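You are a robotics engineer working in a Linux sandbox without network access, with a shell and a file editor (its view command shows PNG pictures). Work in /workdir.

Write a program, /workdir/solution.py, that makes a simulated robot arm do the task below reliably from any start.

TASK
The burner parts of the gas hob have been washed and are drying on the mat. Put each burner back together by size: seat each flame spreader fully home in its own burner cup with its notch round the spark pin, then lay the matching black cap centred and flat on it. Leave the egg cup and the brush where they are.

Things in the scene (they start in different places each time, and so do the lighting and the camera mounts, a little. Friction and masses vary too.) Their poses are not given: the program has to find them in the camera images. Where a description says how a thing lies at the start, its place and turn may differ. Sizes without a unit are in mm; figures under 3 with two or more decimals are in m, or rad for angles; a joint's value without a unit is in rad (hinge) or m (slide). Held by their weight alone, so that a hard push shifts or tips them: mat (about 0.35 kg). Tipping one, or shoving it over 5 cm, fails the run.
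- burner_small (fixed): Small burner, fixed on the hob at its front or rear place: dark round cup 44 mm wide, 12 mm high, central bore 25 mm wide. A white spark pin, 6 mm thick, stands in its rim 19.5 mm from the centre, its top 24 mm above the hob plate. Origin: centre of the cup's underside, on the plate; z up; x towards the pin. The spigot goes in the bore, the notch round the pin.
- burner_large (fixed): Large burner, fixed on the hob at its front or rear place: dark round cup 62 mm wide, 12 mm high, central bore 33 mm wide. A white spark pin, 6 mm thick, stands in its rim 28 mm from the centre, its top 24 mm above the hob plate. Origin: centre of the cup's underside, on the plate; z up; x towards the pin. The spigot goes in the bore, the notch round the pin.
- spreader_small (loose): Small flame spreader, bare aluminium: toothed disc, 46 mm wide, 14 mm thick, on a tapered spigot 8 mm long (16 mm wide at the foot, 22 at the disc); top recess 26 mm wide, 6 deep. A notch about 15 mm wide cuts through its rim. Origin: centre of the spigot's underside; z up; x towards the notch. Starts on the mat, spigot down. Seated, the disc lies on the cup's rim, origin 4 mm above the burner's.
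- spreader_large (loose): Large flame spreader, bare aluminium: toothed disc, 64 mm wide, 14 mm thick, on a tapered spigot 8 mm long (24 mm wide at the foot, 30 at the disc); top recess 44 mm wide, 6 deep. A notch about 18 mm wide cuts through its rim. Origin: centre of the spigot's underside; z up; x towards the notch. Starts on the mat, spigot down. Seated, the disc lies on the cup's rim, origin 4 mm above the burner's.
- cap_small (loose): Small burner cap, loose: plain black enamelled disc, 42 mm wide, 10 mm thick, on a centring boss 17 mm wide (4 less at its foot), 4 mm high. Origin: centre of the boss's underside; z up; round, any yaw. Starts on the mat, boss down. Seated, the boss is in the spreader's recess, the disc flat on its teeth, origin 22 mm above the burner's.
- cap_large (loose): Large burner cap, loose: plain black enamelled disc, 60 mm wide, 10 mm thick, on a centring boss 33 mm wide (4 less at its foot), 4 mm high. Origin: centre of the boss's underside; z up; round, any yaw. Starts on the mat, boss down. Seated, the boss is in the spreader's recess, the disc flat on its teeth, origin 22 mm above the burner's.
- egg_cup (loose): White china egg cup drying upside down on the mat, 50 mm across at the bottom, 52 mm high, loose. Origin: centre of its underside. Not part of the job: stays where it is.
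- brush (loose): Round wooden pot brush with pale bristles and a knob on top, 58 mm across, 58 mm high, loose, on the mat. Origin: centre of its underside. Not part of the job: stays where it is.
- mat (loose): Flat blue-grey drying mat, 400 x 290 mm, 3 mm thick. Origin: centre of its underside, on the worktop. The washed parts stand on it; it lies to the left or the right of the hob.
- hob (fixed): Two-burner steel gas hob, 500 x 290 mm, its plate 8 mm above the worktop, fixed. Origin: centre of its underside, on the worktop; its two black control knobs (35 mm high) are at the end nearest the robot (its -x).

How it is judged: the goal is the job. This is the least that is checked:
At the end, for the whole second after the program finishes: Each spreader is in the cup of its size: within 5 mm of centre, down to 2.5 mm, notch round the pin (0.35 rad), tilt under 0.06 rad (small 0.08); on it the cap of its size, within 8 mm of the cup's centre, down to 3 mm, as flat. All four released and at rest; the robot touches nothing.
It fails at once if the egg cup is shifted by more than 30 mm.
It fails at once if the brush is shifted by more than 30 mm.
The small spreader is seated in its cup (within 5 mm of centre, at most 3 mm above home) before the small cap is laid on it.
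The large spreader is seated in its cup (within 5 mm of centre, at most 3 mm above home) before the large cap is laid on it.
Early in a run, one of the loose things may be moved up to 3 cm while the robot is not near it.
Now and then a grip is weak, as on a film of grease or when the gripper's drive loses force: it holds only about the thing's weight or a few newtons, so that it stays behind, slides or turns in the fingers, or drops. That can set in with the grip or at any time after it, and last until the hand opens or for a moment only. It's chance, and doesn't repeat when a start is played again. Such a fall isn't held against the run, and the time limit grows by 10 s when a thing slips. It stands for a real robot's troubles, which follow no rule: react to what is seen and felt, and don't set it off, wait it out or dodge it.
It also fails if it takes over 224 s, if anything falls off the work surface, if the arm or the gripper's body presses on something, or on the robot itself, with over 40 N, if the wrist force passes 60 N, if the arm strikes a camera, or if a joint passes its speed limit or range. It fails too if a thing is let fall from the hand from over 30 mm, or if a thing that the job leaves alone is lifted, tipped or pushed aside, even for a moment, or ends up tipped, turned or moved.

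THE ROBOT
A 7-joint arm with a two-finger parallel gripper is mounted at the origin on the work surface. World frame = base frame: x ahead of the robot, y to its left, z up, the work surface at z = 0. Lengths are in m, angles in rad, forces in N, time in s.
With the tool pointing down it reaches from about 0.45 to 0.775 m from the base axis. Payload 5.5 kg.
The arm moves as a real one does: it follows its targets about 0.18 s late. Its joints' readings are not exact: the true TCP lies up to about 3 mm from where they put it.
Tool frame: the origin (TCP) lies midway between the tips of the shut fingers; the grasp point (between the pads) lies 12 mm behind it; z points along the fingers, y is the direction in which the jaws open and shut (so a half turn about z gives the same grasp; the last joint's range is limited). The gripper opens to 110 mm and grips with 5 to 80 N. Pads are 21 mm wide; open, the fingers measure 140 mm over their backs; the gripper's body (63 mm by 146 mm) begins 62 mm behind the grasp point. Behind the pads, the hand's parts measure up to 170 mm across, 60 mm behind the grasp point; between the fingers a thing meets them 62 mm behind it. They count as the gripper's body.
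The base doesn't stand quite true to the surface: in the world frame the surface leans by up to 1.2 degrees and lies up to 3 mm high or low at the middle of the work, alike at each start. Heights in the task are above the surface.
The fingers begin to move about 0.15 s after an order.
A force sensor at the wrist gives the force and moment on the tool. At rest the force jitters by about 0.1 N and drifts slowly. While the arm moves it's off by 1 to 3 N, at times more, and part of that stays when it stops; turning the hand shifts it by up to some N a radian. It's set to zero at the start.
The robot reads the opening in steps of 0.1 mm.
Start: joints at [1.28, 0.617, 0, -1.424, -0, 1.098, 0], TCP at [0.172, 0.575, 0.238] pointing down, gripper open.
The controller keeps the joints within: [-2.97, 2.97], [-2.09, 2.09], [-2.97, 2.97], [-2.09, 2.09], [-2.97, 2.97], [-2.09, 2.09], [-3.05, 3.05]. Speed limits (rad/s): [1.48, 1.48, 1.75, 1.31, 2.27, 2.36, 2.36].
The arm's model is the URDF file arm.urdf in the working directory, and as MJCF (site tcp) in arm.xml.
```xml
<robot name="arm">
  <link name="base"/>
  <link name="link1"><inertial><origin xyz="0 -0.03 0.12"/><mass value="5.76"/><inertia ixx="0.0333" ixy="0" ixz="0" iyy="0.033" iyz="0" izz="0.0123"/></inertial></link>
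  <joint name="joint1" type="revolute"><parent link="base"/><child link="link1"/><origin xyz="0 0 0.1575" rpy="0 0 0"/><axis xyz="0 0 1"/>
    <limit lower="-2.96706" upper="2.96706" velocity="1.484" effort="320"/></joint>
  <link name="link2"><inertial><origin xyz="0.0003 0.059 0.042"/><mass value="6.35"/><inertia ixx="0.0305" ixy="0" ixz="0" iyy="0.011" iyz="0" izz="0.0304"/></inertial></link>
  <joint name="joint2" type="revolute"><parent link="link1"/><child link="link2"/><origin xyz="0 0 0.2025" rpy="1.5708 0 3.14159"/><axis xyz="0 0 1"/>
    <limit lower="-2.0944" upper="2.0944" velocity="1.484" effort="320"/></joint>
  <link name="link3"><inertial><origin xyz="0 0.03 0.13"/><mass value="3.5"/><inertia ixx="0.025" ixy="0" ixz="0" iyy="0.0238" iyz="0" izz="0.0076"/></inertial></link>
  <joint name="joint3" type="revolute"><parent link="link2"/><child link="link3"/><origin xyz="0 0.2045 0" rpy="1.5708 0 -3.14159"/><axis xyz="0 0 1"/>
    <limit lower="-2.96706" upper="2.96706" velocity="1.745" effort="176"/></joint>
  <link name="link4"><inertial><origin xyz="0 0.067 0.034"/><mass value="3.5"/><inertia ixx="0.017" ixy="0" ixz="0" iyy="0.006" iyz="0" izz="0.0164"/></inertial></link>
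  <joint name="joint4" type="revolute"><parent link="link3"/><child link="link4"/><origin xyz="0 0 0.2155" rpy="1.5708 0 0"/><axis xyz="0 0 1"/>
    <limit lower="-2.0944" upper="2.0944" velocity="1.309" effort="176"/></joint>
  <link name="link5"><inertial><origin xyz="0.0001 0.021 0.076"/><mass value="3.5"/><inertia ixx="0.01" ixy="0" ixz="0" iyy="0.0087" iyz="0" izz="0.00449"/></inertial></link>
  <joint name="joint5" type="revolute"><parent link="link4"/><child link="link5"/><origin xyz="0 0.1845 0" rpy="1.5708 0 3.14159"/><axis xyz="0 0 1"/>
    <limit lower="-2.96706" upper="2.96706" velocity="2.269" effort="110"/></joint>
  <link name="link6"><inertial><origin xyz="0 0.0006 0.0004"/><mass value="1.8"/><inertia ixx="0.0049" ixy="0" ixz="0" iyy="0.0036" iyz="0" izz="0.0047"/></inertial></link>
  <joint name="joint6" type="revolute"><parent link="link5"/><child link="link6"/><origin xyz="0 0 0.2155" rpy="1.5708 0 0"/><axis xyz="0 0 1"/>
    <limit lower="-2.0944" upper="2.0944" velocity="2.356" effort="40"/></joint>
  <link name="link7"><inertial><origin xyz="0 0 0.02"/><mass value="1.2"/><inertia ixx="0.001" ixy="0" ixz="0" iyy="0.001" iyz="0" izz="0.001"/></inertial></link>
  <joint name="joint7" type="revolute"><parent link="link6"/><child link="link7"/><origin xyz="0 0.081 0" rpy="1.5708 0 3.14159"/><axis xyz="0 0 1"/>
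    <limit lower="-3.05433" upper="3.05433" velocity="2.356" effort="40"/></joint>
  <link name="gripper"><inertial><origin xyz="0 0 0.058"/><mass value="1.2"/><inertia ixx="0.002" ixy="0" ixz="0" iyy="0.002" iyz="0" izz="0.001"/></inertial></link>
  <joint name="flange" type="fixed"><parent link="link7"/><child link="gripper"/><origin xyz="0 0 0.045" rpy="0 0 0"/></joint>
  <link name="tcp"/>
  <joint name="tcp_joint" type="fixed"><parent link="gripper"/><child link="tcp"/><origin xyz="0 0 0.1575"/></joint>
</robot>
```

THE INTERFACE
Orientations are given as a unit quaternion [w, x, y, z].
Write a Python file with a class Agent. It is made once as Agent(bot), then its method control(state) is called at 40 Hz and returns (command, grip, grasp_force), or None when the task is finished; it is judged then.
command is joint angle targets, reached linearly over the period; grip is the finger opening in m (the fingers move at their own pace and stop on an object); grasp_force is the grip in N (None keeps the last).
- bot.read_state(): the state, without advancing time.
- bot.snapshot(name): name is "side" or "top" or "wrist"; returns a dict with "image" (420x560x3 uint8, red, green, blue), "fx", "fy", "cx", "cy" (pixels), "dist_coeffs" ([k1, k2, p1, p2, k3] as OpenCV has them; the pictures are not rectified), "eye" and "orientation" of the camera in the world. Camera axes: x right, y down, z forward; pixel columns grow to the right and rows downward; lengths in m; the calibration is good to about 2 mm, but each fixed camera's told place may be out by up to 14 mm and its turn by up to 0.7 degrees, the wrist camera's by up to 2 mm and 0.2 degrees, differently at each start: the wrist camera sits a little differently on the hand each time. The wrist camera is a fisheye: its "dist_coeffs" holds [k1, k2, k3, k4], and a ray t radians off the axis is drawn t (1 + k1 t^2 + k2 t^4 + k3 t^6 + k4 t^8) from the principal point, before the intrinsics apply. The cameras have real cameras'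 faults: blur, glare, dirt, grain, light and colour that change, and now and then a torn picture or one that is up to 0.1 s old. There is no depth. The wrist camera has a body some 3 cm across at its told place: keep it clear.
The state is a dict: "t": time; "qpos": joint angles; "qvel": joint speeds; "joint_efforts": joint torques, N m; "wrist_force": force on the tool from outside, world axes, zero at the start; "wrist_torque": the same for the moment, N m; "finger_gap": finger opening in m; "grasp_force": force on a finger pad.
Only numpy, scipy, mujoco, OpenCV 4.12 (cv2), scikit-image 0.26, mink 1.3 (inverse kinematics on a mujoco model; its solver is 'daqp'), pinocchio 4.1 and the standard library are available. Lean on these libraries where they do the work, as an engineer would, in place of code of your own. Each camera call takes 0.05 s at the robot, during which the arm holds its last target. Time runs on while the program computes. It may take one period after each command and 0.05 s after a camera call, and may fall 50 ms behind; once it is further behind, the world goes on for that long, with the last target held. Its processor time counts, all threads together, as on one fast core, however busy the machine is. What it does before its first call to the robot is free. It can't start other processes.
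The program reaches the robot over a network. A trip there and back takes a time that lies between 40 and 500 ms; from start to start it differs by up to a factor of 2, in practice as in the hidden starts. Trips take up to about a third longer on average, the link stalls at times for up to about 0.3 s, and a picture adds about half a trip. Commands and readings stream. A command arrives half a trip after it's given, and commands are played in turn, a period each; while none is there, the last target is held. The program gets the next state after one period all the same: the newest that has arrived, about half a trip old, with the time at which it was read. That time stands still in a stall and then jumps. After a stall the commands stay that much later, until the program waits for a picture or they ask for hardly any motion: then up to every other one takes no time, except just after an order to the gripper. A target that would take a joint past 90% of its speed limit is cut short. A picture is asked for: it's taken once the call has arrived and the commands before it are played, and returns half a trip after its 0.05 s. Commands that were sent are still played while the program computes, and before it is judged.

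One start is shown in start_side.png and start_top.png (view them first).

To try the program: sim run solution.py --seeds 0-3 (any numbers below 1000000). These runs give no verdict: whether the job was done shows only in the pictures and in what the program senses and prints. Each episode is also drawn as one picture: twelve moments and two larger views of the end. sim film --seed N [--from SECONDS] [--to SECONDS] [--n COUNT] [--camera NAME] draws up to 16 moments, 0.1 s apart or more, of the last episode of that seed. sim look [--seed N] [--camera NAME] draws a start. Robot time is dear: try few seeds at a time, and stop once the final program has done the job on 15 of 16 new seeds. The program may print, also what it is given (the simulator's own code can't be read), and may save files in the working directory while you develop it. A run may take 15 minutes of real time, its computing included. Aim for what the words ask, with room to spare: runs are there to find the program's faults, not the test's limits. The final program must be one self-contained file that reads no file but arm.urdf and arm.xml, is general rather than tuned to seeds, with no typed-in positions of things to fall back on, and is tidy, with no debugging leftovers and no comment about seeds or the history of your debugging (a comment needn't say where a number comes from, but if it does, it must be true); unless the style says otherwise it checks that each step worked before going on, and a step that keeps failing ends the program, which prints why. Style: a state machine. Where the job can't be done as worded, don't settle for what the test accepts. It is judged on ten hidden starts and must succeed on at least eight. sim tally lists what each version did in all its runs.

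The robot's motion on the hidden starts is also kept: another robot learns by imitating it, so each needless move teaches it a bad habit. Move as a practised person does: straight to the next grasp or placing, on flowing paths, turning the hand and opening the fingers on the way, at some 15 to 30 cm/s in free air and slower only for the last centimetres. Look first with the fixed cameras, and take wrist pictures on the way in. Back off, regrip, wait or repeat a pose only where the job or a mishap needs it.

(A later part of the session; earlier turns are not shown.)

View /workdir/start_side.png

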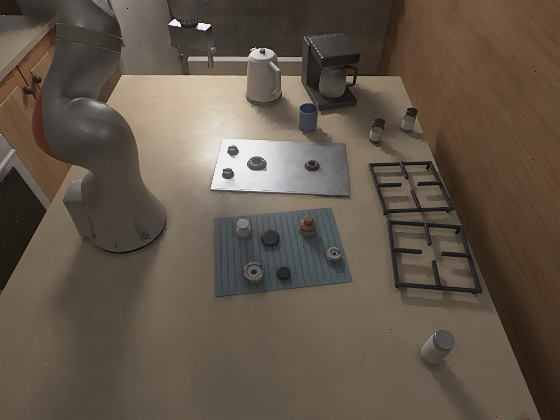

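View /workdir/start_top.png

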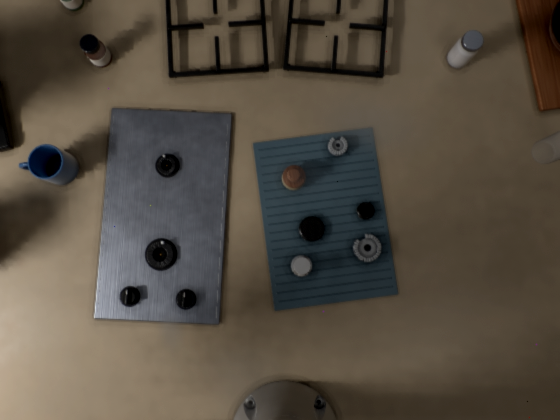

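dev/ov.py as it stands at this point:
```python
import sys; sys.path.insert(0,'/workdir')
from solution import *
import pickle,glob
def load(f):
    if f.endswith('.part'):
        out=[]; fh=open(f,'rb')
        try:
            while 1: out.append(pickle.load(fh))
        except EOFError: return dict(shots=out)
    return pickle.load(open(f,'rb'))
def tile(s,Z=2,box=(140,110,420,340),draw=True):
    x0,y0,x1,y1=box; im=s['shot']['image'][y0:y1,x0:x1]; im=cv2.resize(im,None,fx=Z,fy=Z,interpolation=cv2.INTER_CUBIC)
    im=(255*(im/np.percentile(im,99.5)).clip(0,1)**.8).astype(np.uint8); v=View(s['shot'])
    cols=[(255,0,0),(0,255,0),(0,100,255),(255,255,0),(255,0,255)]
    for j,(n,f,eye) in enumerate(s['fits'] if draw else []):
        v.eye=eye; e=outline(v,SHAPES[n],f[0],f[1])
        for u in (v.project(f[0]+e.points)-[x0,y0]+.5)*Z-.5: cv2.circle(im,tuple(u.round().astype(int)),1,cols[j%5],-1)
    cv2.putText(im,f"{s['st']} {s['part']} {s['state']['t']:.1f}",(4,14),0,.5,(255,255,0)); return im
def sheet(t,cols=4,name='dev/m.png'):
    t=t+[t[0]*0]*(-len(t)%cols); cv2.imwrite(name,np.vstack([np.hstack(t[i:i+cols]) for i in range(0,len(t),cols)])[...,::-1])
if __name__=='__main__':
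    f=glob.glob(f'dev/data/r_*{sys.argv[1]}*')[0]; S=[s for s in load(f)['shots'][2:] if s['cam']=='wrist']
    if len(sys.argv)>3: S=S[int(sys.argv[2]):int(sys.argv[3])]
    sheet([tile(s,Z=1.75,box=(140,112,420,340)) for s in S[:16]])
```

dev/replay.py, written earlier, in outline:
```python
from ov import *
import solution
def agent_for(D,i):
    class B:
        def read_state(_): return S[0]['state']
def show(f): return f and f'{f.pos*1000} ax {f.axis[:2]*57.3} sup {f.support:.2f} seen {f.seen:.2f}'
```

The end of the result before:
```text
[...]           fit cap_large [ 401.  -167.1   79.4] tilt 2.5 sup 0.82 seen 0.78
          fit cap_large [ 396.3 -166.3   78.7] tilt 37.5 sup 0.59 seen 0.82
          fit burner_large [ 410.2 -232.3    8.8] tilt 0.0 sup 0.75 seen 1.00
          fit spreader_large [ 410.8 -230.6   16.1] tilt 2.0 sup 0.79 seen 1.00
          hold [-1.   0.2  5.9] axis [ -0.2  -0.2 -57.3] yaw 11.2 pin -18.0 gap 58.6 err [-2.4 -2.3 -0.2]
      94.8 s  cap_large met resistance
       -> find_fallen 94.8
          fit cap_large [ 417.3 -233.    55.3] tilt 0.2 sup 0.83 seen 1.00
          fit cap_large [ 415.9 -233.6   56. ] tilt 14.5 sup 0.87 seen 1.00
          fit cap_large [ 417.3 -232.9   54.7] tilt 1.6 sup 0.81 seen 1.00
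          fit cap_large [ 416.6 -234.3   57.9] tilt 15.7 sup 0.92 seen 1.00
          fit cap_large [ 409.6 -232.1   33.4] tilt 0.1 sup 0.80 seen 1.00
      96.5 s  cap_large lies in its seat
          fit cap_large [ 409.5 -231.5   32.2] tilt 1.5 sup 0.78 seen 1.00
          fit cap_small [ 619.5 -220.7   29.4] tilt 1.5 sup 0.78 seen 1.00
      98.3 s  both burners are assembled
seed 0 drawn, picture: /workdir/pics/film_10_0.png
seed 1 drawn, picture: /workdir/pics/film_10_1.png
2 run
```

```bash
cd /workdir; python - <<'E'
import sys; sys.path.insert(0,'dev')
from ov import *
A=[s for s in load(glob.glob('dev/data/r_*619606*')[0])['shots'][2:] if s['cam']=='wrist']
B=[s for s in load(glob.glob('dev/data/r_*095846*')[0])['shots'][2:] if s['cam']=='wrist']
print(len(A),len(B))
def T(s):
    s=dict(s); s['fits']=s['fits'][:1]+s['fits'][4:]; return tile(s,Z=1.4,box=(140,112,420,340))
sheet([T(s) for s in A[2:7]+B[2:]],5)
E
```

View /workdir/dev/m.png

```text
8 27
```

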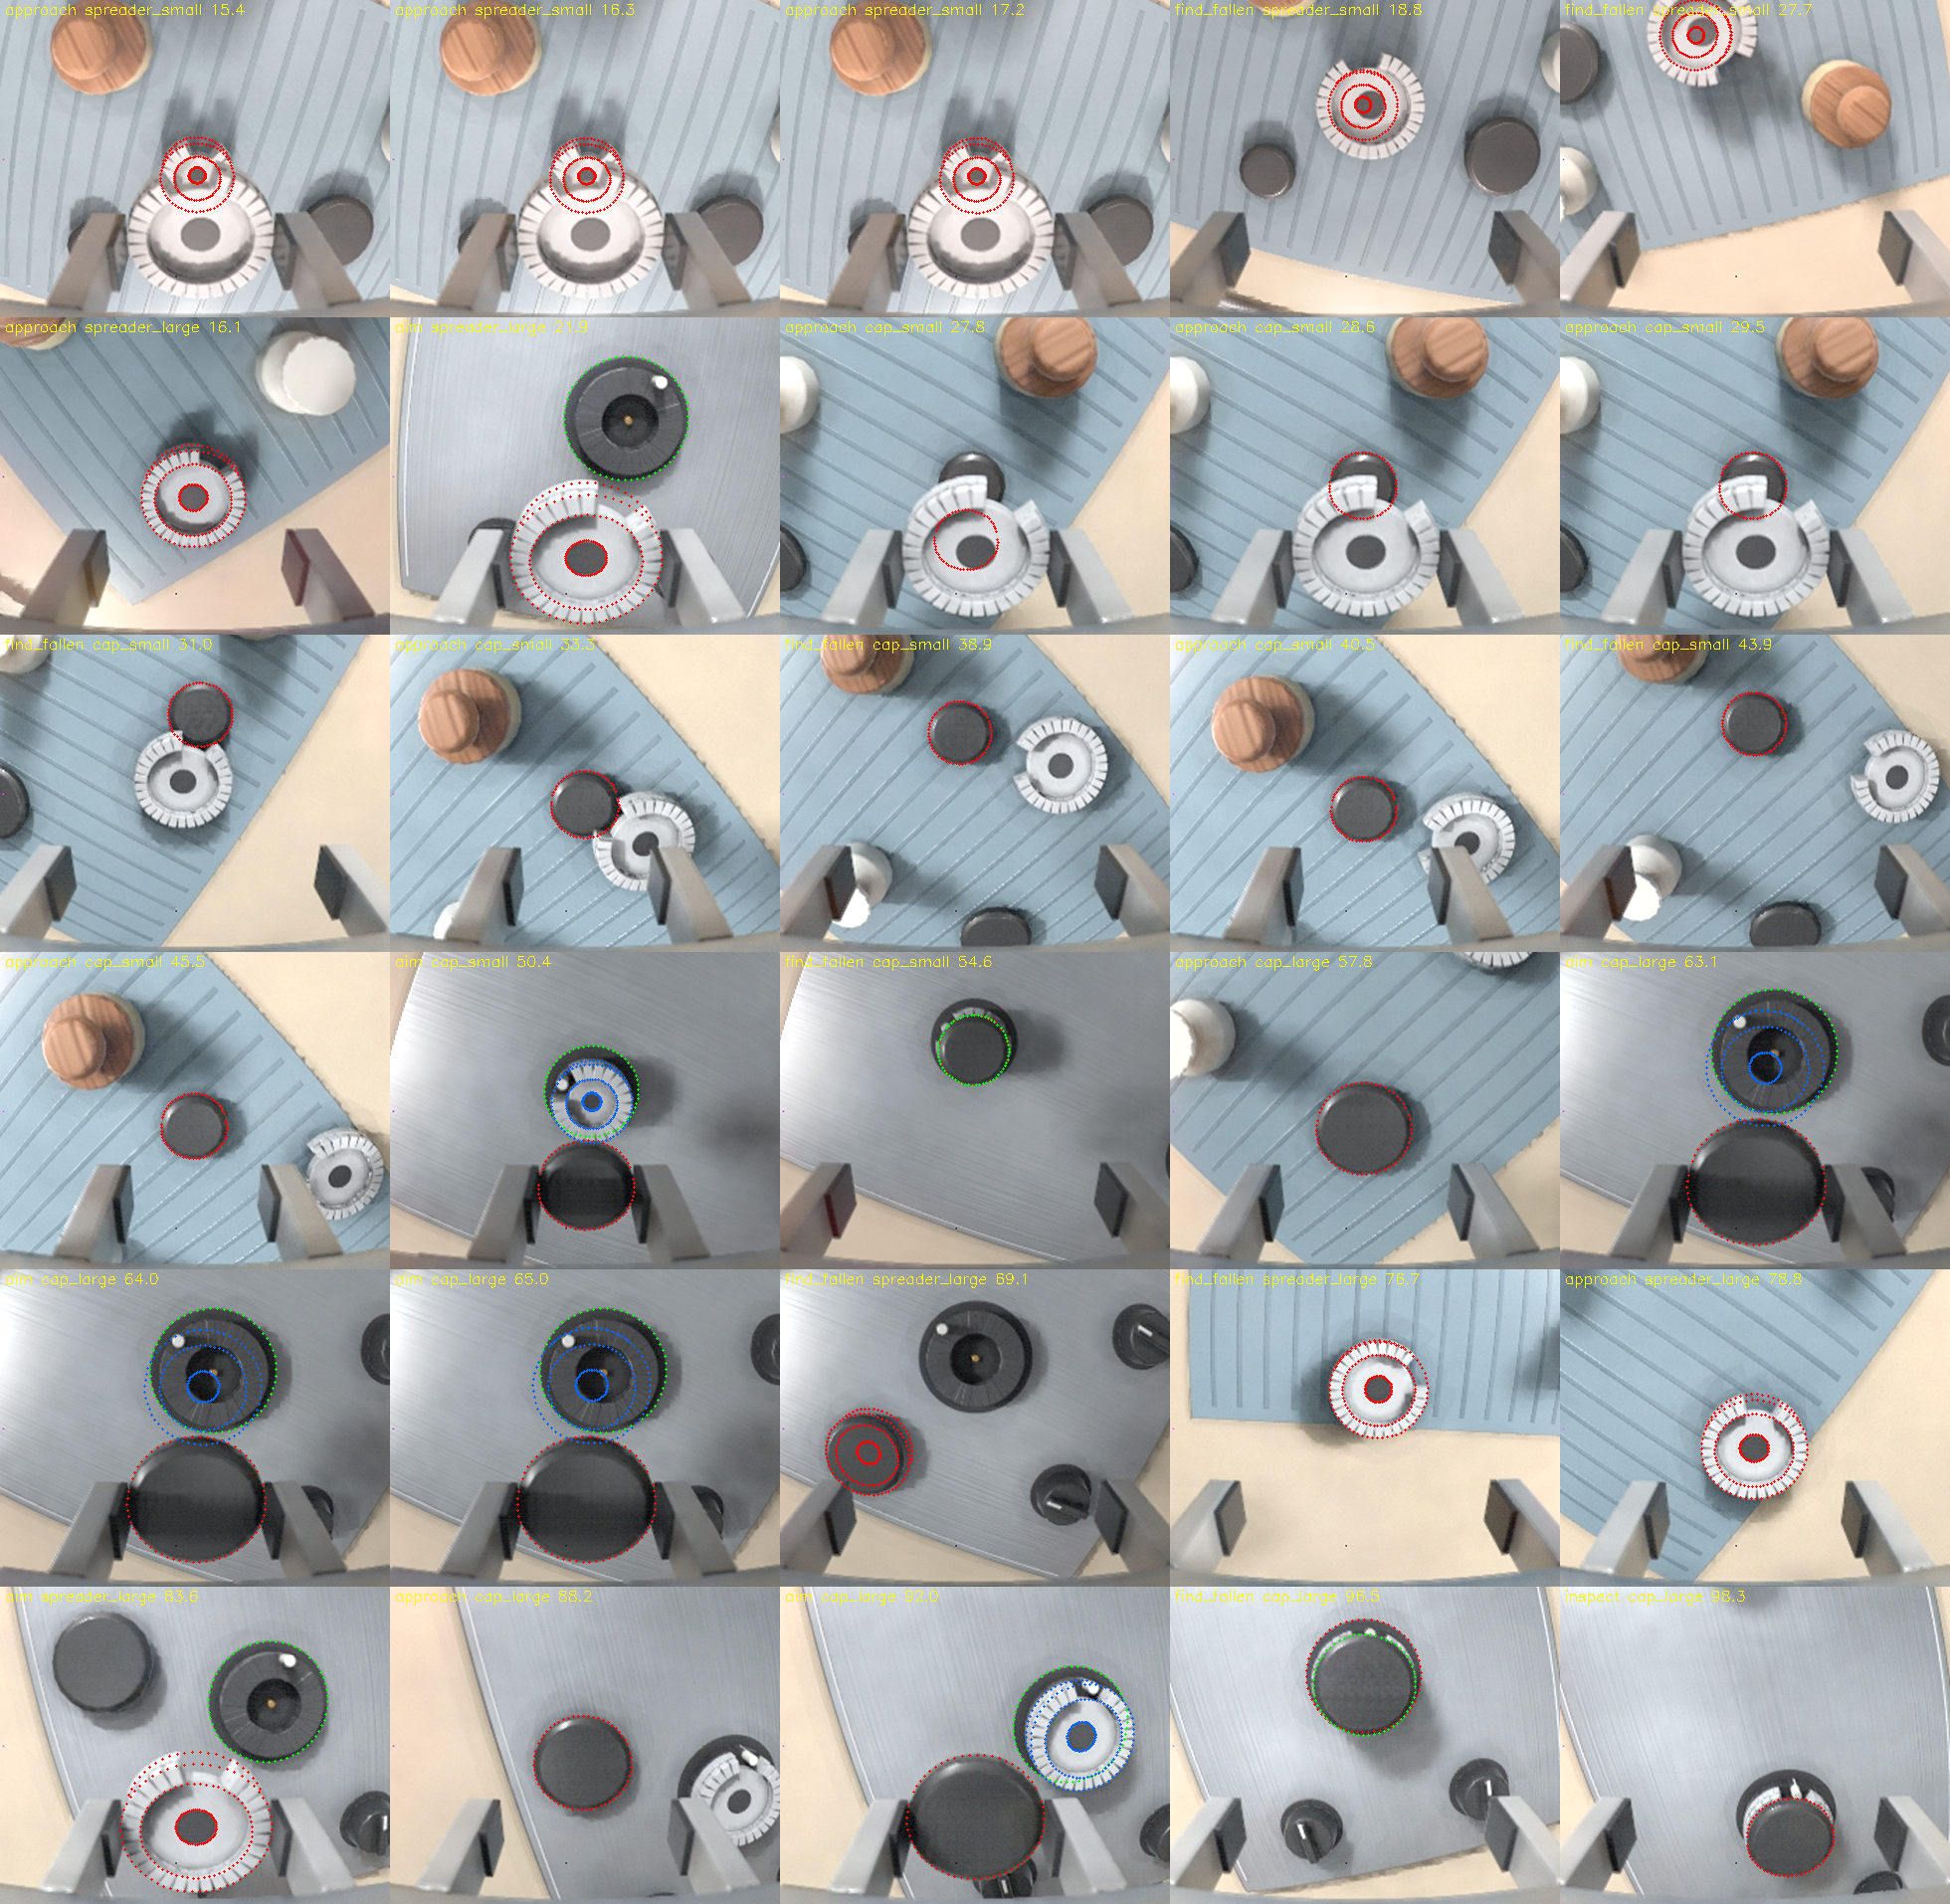

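```bash
cd /workdir; cat > dev/fl.py <<'E'
from replay import *
D=load(glob.glob(f'dev/data/r_*{sys.argv[1]}*')[0]); t0,t1=map(float,sys.argv[2:4]); arm=Arm(D['log'][0][0]['qpos'])
for st,c,cur in D['log'][::int(sys.argv[4]) if len(sys.argv)>4 else 2]:
    if t0<st['t']<t1: print(f"{st['t']:.2f} {cur:8}",arm.locate(c[0])[0]*1000,arm.locate(st['qpos'])[0]*1000,f"{c[1]*1000:.1f} {st['finger_gap']*1000:.1f} {st['grasp_force']:.1f}",st['wrist_force'])
E
python dev/fl.py 095846 51.3 53; echo; python dev/fl.py 095846 93.2 95; echo;  python dev/fl.py 095846 11.2 13; echo; python dev/fl.py 095846 58.8 61
```

```text
51.31 lower    [ 619.7 -221.1   39.9] [ 616.8 -207.9   75.5] 22.0 40.6 12.0 [-3.8  3.3  0.2]
51.36 lower    [ 619.7 -221.1   38.2] [ 617.3 -210.3   72. ] 22.0 40.6 12.0 [-3.   2.3  0.4]
51.43 lower    [ 619.7 -221.1   36.6] [ 618.2 -214.1   65.9] 22.0 40.6 12.0 [-3.5  2.2 -0.1]
51.48 lower    [ 619.7 -221.1   35.4] [ 618.6 -216.2   61.9] 22.0 40.6 12.0 [-3.5  1.9 -0.1]
51.54 lower    [ 619.7 -221.1   34.6] [ 619.  -218.2   57.5] 22.0 40.6 12.0 [-3.2  1.4 -0.4]
51.59 lower    [ 619.7 -221.1   34.1] [ 619.3 -219.3   54.1] 22.0 40.6 12.0 [-3.7  2.1 -0.5]
51.62 lower    [ 619.7 -221.1   33.8] [ 619.4 -219.9   52.1] 22.0 40.6 12.0 [-3.6  2.  -0.5]
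51.67 lower    [ 619.7 -221.1   33.7] [ 619.5 -220.4   49.4] 22.0 40.6 12.0 [-3.4  2.  -0.6]
51.73 lower    [ 619.7 -221.1   33.7] [ 619.6 -220.7   47. ] 22.0 40.6 12.0 [-3.6  2.5 -0.3]
51.78 lower    [ 619.7 -221.1   33.7] [ 619.6 -220.9   44.4] 22.0 40.6 12.0 [-3.7  2.8 -0.4]
51.83 lower    [ 619.7 -221.1   33.7] [ 619.7 -221.    42.4] 22.0 40.6 12.0 [-3.6  2.2  0.1]
51.88 lower    [ 619.7 -221.1   33.7] [ 619.7 -221.1   40.5] 22.0 40.6 12.0 [-3.7  2.4 -0.2]
51.93 lower    [ 619.7 -221.1   33.7] [ 619.7 -221.1   38.9] 22.0 40.6 12.0 [-3.9  2.2 -0.5]
51.96 lower    [ 619.7 -221.1   33.7] [ 619.7 -221.1   38.1] 22.0 40.6 12.0 [-4.1  2.5 -0.5]
51.96 lower    [ 619.7 -221.1   33.7] [ 619.7 -221.1   38.1] 22.0 40.6 12.0 [-4.1  2.5 -0.5]
52.00 lower    [ 619.7 -221.1   33.7] [ 619.6 -221.1   37. ] 22.0 40.6 12.0 [-3.8  2.1 -0.5]
52.05 lower    [ 619.7 -221.1   33.7] [ 619.6 -221.1   35.9] 22.0 40.6 12.0 [-4.   2.3 -0.5]
52.18 lower    [ 619.7 -221.1   33.7] [ 619.6 -221.1   34.3] 22.0 40.6 12.1 [-5.1  2.5  5.6]
52.24 lower    [ 619.7 -221.1   33.7] [ 619.7 -221.2   34.2] 22.0 40.8 12.1 [-5.6  2.9  9.1]
52.29 lower    [ 619.7 -221.1   33.7] [ 619.8 -221.2   34.2] 44.5 40.8 12.1 [-5.9  3.  10.5]
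52.31 lower    [ 619.7 -221.1   33.7] [ 619.8 -221.2   34.2] 49.5 40.8 12.1 [-6.  3. 11.]
52.36 lower    [ 619.7 -221.1   33.7] [ 619.8 -221.2   34.2] 54.5 40.8 12.1 [-6.   3.1 11.6]
52.41 lower    [ 619.7 -221.1   33.7] [ 619.8 -221.2   34.2] 56.0 40.8 12.2 [-6.3  3.1 11.9]
52.47 lower    [ 619.7 -221.1   33.7] [ 619.8 -221.2   34.2] 56.0 40.8 12.2 [-6.4  3.1 12.4]
52.52 lower    [ 619.7 -221.1   33.7] [ 619.8 -221.2   34.2] 56.0 40.8 12.2 [-6.5  3.2 12.5]
52.57 lower    [ 619.7 -221.1   33.7] [ 619.8 -221.2   34.2] 56.0 40.8 12.2 [-6.5  3.2 12.6]
52.62 lower    [ 619.7 -221.1   33.7] [ 619.8 -221.2   34.2] 56.0 40.8 12.2 [-6.5  3.2 12.6]
52.67 lower    [ 619.7 -221.1   33.7] [ 619.9 -221.2   34.2] 56.0 40.8 12.2 [-6.5  3.2 12.8]
52.73 lower    [ 619.7 -221.1   33.7] [ 619.8 -221.2   34.2] 56.0 40.8 12.2 [-6.6  3.3 12.6]
52.78 lower    [ 619.7 -221.1   33.7] [ 619.8 -221.2   34.2] 56.0 40.8 12.2 [-6.5  3.2 12.7]
52.83 lower    [ 619.7 -221.1   33.7] [ 619.8 -221.2   33.9] 56.0 44.2 0.0 [-3.7  2.3  0.1]
52.88 find_fallen [ 619.7 -221.1   33.8] [ 619.7 -221.1   33.8] 61.0 48.6 0.0 [-3.9  2.3  0.2]
52.93 find_fallen [ 619.7 -221.1   34.3] [ 619.7 -221.1   33.7] 66.0 53.1 0.0 [-3.7  2.3  0.2]
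52.98 find_fallen [ 619.7 -221.1   36. ] [ 619.7 -221.1   33.7] 71.0 55.0 0.0 [-3.7  2.2  0.3]

93.21 lower    [ 409.3 -232.3   41.3] [ 407.3 -214.8   67.6] 40.0 58.6 12.0 [-2.3 -1.6 -1.9]
93.25 lower    [ 409.3 -232.3   40. ] [ 407.7 -218.6   65.7] 40.0 58.6 12.0 [-2.9 -0.7 -1.5]
93.29 lower    [ 409.3 -232.3   38.9] [ 408.1 -221.8   63.9] 40.0 58.6 12.0 [-3.2 -0.8 -1.4]
93.34 lower    [ 409.2 -232.3   38.3] [ 408.5 -225.1   61.6] 40.0 58.6 12.0 [-3.1 -0.4 -1.6]
93.40 lower    [ 409.2 -232.3   37.9] [ 408.8 -228.    58.7] 40.0 58.6 12.0 [-2.7 -0.2 -1.2]
93.45 lower    [ 409.2 -232.3   37.7] [ 409.  -229.7   56.3] 40.0 58.6 12.0 [-3.5 -0.7 -1.4]
93.51 lower    [ 409.2 -232.3   37.7] [ 409.1 -230.9   53.6] 40.0 58.6 12.0 [-3.  -0.3 -1.5]
93.56 lower    [ 409.2 -232.3   37.7] [ 409.2 -231.5   51.3] 40.0 58.6 12.0 [-2.9 -0.7 -1.4]
93.60 lower    [ 409.2 -232.3   37.7] [ 409.2 -231.8   49.6] 40.0 58.6 12.0 [-3.2 -0.2 -1.2]
93.65 lower    [ 409.2 -232.3   37.7] [ 409.2 -232.    47.6] 40.0 58.6 12.0 [-3.3  0.3 -1.2]
93.70 lower    [ 409.2 -232.3   37.7] [ 409.2 -232.2   45.6] 40.0 58.6 12.0 [-3.2  0.3 -1.1]
93.76 lower    [ 409.2 -232.3   37.7] [ 409.2 -232.2   43.6] 40.0 58.6 12.0 [-3.1  0.1 -1.4]
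93.81 lower    [ 409.2 -232.3   37.7] [ 409.2 -232.3   42. ] 40.0 58.6 12.0 [-3.1  0.3 -1. ]
93.85 lower    [ 409.2 -232.3   37.7] [ 409.2 -232.3   40.9] 40.0 58.6 12.0 [-3.3  0.2 -1.1]
93.90 lower    [ 409.2 -232.3   37.7] [ 409.2 -232.3   39.8] 40.0 58.6 12.0 [-3.2  0.3 -1.5]
93.97 lower    [ 409.2 -232.3   37.7] [ 409.2 -232.3   38.8] 40.0 58.6 12.1 [-4.1  0.6  7.1]
94.02 lower    [ 409.2 -232.3   37.7] [ 409.2 -232.3   38.5] 40.0 58.6 12.3 [-6.6  2.2 19.8]
94.05 lower    [ 409.2 -232.3   37.7] [ 409.3 -232.3   38.4] 40.0 58.6 12.4 [-7.2  2.5 22.8]
94.08 lower    [ 409.2 -232.3   37.7] [ 409.3 -232.3   38.3] 40.0 58.6 12.4 [-7.7  2.9 24.9]
94.12 lower    [ 409.2 -232.3   37.7] [ 409.3 -232.3   38.2] 40.0 58.8 12.3 [-6.9  2.7 21.8]
94.18 lower    [ 409.2 -232.3   37.7] [ 409.3 -232.3   38.1] 65.0 58.8 12.4 [-7.1  2.8 23.2]
94.23 lower    [ 409.2 -232.3   37.7] [ 409.3 -232.3   38.1] 70.0 58.8 12.4 [-7.4  3.  24.3]
94.32 lower    [ 409.2 -232.3   37.7] [ 409.3 -232.3   38.1] 74.0 58.8 12.4 [-7.6  3.1 25.2]
94.37 lower    [ 409.2 -232.3   37.7] [ 409.3 -232.3   38.1] 74.0 58.8 12.4 [-7.6  3.1 25.4]
94.41 lower    [ 409.2 -232.3   37.7] [ 409.3 -232.3   38.1] 74.0 58.8 12.4 [-7.7  3.  25.2]
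94.46 lower    [ 409.2 -232.3   37.7] [ 409.3 -232.3   38.1] 74.0 58.8 12.4 [-7.7  3.1 25.4]
94.50 lower    [ 409.2 -232.3   37.7] [ 409.3 -232.3   38.1] 74.0 58.8 12.4 [-7.7  3.2 25.5]
94.52 lower    [ 409.2 -232.3   37.7] [ 409.3 -232.3   38.1] 74.0 58.8 12.4 [-7.8  3.1 25.5]
94.57 lower    [ 409.2 -232.3   37.7] [ 409.3 -232.3   38.1] 74.0 58.8 12.4 [-7.7  3.1 25.5]
94.62 lower    [ 409.2 -232.3   37.7] [ 409.3 -232.3   38.1] 74.0 58.8 12.4 [-7.8  3.1 25.5]
94.67 lower    [ 409.2 -232.3   37.7] [ 409.3 -232.3   38.1] 74.0 58.8 12.4 [-7.6  3.3 25.6]
94.72 lower    [ 409.2 -232.3   37.7] [ 409.3 -232.3   37.9] 74.0 62.2 0.0 [-3.4  0.3  0.1]
94.80 find_fallen [ 409.2 -232.3   37.8] [ 409.3 -232.3   37.7] 79.0 68.5 0.0 [-3.1  0.2  0.4]
94.85 find_fallen [ 409.3 -232.3   38.4] [ 409.2 -232.3   37.7] 84.0 72.0 0.0 [-3.1  0.1  0.5]
94.90 find_fallen [ 409.3 -232.3   40.2] [ 409.2 -232.3   37.7] 89.0 73.3 0.0 [-3.   0.1  0.5]
94.95 find_fallen [ 409.4 -232.4   44. ] [ 409.2 -232.3   37.7] 94.0 73.8 0.0 [-3.   0.1  0.4]

11.22 lower    [ 620.6 -222.3   27.5] [ 615.5 -216.2   62.4] 26.0 46.2 12.0 [-3.4  1.5 -0.3]
11.28 lower    [ 620.6 -222.3   25.8] [ 617.4 -218.5   57.5] 26.0 46.2 12.0 [-3.2  1.4 -0.4]
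11.33 lower    [ 620.6 -222.3   24.4] [ 618.6 -219.9   53.3] 26.0 46.2 12.0 [-3.4  1.7 -0.6]
11.38 lower    [ 620.6 -222.3   23.3] [ 619.3 -220.7   50.1] 26.0 46.2 12.0 [-3.   1.2 -0.6]
11.43 lower    [ 620.5 -222.3   22.5] [ 619.8 -221.4   46.6] 26.0 46.2 12.0 [-3.4  1.2 -1.2]
11.47 lower    [ 620.5 -222.3   22.1] [ 620.  -221.7   44.1] 26.0 46.2 12.0 [-3.2  1.1 -0.9]
11.52 lower    [ 620.5 -222.3   22. ] [ 620.3 -222.    41.2] 26.0 46.2 12.0 [-3.4  1.  -0.7]
11.57 lower    [ 620.5 -222.3   21.9] [ 620.4 -222.1   38.1] 26.0 46.2 12.0 [-3.7  1.3 -0.6]
11.62 lower    [ 620.5 -222.3   21.9] [ 620.5 -222.2   35.6] 26.0 46.2 12.0 [-3.8  1.2 -0.9]
11.68 lower    [ 620.5 -222.3   21.9] [ 620.5 -222.2   33.6] 26.0 46.2 12.0 [-3.9  1.1 -1. ]
11.73 lower    [ 620.5 -222.3   21.9] [ 620.5 -222.3   31.7] 26.0 46.2 12.0 [-3.6  1.2 -0.5]
11.78 lower    [ 620.5 -222.3   21.9] [ 620.5 -222.3   30.1] 26.0 46.2 12.0 [-3.4  1.5 -0.5]
11.80 lower    [ 620.5 -222.3   21.9] [ 620.6 -222.3   29.5] 26.0 46.2 12.0 [-3.6  1.5 -0.4]
11.85 lower    [ 620.5 -222.3   21.9] [ 620.6 -222.3   27.9] 26.0 46.2 12.0 [-3.9  1.3 -0.1]
11.90 lower    [ 620.5 -222.3   21.9] [ 620.5 -222.3   26.3] 26.0 46.2 12.0 [-3.7  1.6 -0.2]
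11.96 lower    [ 620.5 -222.3   21.9] [ 620.5 -222.3   24.8] 26.0 46.2 12.0 [-3.4  1.3 -0.4]
12.01 lower    [ 620.5 -222.3   21.9] [ 620.5 -222.3   23.8] 26.0 46.2 12.0 [-3.3  1.1 -0.7]
12.08 lower    [ 620.5 -222.3   21.9] [ 620.5 -222.3   22.8] 26.0 46.2 12.0 [-3.5  1.3 -0.8]
12.13 lower    [ 620.5 -222.3   21.9] [ 620.5 -222.3   22.4] 26.0 46.2 12.0 [-3.7  1.4 -0.6]
12.18 lower    [ 620.5 -222.3   21.9] [ 620.5 -222.3   22.2] 51.0 46.2 12.0 [-3.6  1.4 -0.5]
12.23 lower    [ 620.5 -222.3   21.9] [ 620.5 -222.3   22.1] 56.0 46.2 12.0 [-3.7  1.5 -0.4]
12.28 lower    [ 620.5 -222.3   21.9] [ 620.5 -222.3   22. ] 60.0 46.2 12.0 [-3.6  1.4 -0.4]
12.33 lower    [ 620.5 -222.3   21.9] [ 620.5 -222.3   22. ] 60.0 46.2 12.0 [-3.6  1.3 -0.3]
12.38 lower    [ 620.5 -222.3   21.9] [ 620.5 -222.3   22. ] 60.0 46.2 12.0 [-3.6  1.3 -0.4]
12.43 lower    [ 620.5 -222.3   21.9] [ 620.5 -222.3   21.9] 60.0 46.2 12.0 [-3.7  1.3 -0.3]
12.48 lower    [ 620.5 -222.3   21.9] [ 620.5 -222.3   21.9] 60.0 46.2 12.0 [-3.7  1.4 -0.2]
12.53 lower    [ 620.5 -222.3   21.9] [ 620.5 -222.3   21.9] 60.0 46.2 12.0 [-3.7  1.4 -0.4]
12.58 lower    [ 620.5 -222.3   21.9] [ 620.5 -222.3   21.9] 60.0 46.2 12.0 [-3.6  1.4 -0.4]
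12.62 lower    [ 620.5 -222.3   21.9] [ 620.5 -222.3   21.9] 60.0 46.2 12.0 [-3.7  1.4 -0.3]
12.68 lower    [ 620.5 -222.3   21.9] [ 620.5 -222.3   21.9] 60.0 46.6 0.0 [-3.6  1.5  0.1]
12.71 lower    [ 620.5 -222.3   21.9] [ 620.5 -222.3   21.9] 60.0 48.3 0.0 [-3.6  1.3  0.5]
12.76 approach [ 620.5 -222.3   22. ] [ 620.5 -222.3   21.9] 62.5 51.1 0.0 [-3.7  1.5  0.2]
12.81 approach [ 620.5 -222.3   22.2] [ 620.5 -222.3   21.9] 67.5 55.3 0.0 [-3.7  1.5  0.3]
12.88 approach [ 620.6 -222.3   23.3] [ 620.5 -222.3   21.9] 72.5 58.8 0.0 [-3.6  1.5  0.2]
12.93 approach [ 620.6 -222.3   26. ] [ 620.5 -222.3   21.9] 77.5 59.5 0.0 [-3.7  1.3  0.3]
12.98 approach [ 620.7 -222.4   30.9] [ 620.5 -222.3   21.9] 78.0 59.8 0.0 [-3.6  1.4  0.2]

58.83 grasp    [429.  288.3  14.2] [429.4 288.3  66.5] 74.0 73.9 0.0 [-3.2  2.4  0.6]
58.89 grasp    [429.  288.3  13.8] [429.4 288.4  59.2] 74.0 73.9 0.0 [-3.2  2.7  0.4]
58.94 grasp    [429.  288.3  13.7] [429.4 288.4  52.6] 74.0 73.9 0.0 [-3.8  2.9  1. ]
58.99 grasp    [429.  288.3  13.7] [429.3 288.5  46. ] 74.0 73.9 0.0 [-3.9  2.  -0.2]
59.05 grasp    [429.  288.3  13.7] [429.3 288.5  38.7] 71.5 73.9 0.0 [-3.8  2.  -0.4]
59.10 grasp    [429.  288.3  13.7] [429.2 288.4  33. ] 66.5 73.9 0.0 [-4.   1.9 -0.7]
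59.13 grasp    [429.  288.3  13.7] [429.1 288.4  29.7] 61.5 73.9 0.0 [-3.6  2.4 -0.3]
59.15 grasp    [429.  288.3  13.7] [429.1 288.4  28.2] 56.5 73.9 0.0 [-3.4  2.5 -0.6]
59.15 grasp    [429.  288.3  13.7] [429.1 288.4  28.2] 51.5 73.9 0.0 [-3.4  2.5 -0.6]
59.29 grasp    [429.  288.3  13.7] [429.  288.3  19. ] 46.5 73.9 0.0 [-3.6  2.5 -0.4]
59.34 grasp    [429.  288.3  13.7] [429.  288.3  17.2] 41.5 73.9 0.0 [-3.8  2.3 -0.1]
59.39 grasp    [429.  288.3  13.7] [429.  288.3  15.9] 40.0 73.9 0.0 [-3.8  2.2  0.1]
59.44 grasp    [429.  288.3  13.7] [429.  288.3  15. ] 40.0 73.9 0.0 [-3.6  2.1 -0.1]
59.47 grasp    [429.  288.3  13.7] [429.  288.3  14.7] 40.0 73.9 0.0 [-3.5  2.2  0. ]
59.52 grasp    [429.  288.3  13.7] [429.  288.3  14.3] 40.0 73.9 0.0 [-3.5  2.3  0.1]
59.59 grasp    [429.  288.3  13.7] [429.  288.3  13.9] 40.0 73.9 0.0 [-3.5  2.3  0.2]
59.64 grasp    [429.  288.3  13.7] [429.  288.3  13.8] 40.0 73.0 0.0 [-3.5  2.4  0.2]
59.67 grasp    [429.  288.3  13.7] [429.  288.3  13.8] 40.0 70.5 0.0 [-3.5  2.4  0.1]
59.72 grasp    [429.  288.3  13.7] [429.  288.3  13.7] 40.0 67.2 0.0 [-3.6  2.3  0.2]
59.77 grasp    [429.  288.3  13.7] [429.  288.3  13.7] 40.0 62.4 0.0 [-3.6  2.3  0.3]
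59.84 carry    [429.  288.3  13.7] [429.  288.3  13.7] 40.0 58.6 12.0 [-3.9  2.2  0.4]
59.89 carry    [429.  288.3  14.3] [429.  288.3  13.7] 40.0 58.6 12.0 [-3.8  2.3  0.6]
59.90 carry    [429.1 288.4  16.1] [429.  288.3  13.7] 40.0 58.6 12.0 [-3.8  2.2  0.6]
59.94 carry    [429.1 288.4  19.8] [429.  288.3  13.7] 40.0 58.6 12.0 [-3.8  2.1  0.6]
59.99 carry    [429.2 288.5  26. ] [429.  288.3  13.7] 40.0 58.6 12.0 [-3.9  2.1  0.8]
60.08 carry    [429.4 288.6  34.7] [429.  288.3  13.7] 40.0 58.6 12.0 [-3.9  2.1  0.7]
60.12 carry    [429.5 288.4  45.3] [429.  288.3  13.7] 40.0 58.6 12.0 [-3.9  2.1  0.7]
60.15 carry    [429.5 287.2  56.8] [429.  288.3  13.7] 40.0 58.6 12.0 [-3.9  2.1  0.7]
60.20 carry    [429.5 284.4  67.4] [429.  288.3  13.7] 40.0 58.6 12.0 [-3.8  2.1  0.8]
60.30 carry    [429.6 279.3  76.1] [429.  288.3  13.7] 40.0 58.6 12.0 [-3.9  2.1  0.8]
60.35 carry    [429.7 271.6  82.2] [429.  288.3  13.7] 40.0 58.6 12.0 [-3.7  2.2  0.2]
60.39 carry    [429.9 261.5  85.8] [429.  288.3  13.7] 40.0 58.6 12.0 [-3.6  2.3 -1.6]
60.44 carry    [430.1 249.4  87.5] [429.  288.3  14. ] 40.0 58.6 12.0 [-3.8  2.1 -2. ]
60.48 carry    [430.2 236.2  88. ] [428.9 288.3  14.7] 40.0 58.6 12.0 [-3.8  1.8 -2.5]
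60.53 carry    [430.2 222.4  88. ] [428.9 288.3  16.5] 40.0 58.6 12.0 [-4.1  1.9 -3.1]
60.58 carry    [430.1 208.6  87.9] [429.  288.3  19.8] 40.0 58.6 12.0 [-4.2  2.1 -3.3]
60.62 carry    [430.  194.8  87.9] [429.  288.3  23. ] 40.0 58.6 12.0 [-4.   2.3 -3.4]
60.67 carry    [429.9 180.9  87.8] [429.2 288.3  29.6] 40.0 58.6 12.0 [-4.1  3.2 -3. ]
60.73 carry    [429.7 167.1  87.8] [429.3 287.9  40.8] 40.0 58.6 12.0 [-4.2  3.8 -2. ]
60.78 carry    [429.4 153.3  87.7] [429.5 286.8  50.4] 40.0 58.6 12.0 [-4.6  3.6 -0.7]
60.83 carry    [429.1 139.5  87.6] [429.7 284.4  59.8] 40.0 58.6 12.0 [-3.7  4.3  0.3]
60.88 carry    [428.7 125.6  87.6] [429.9 280.   68.2] 40.0 58.6 12.0 [-4.3  4.5  0.6]
60.94 carry    [428.3 111.8  87.5] [430.1 272.3  75.9] 40.0 58.6 12.0 [-3.6  5.   0.2]
60.99 carry    [427.8  98.   87.4] [430.4 263.5  80.5] 40.0 58.6 12.0 [-4.3  4.4  0.2]
```

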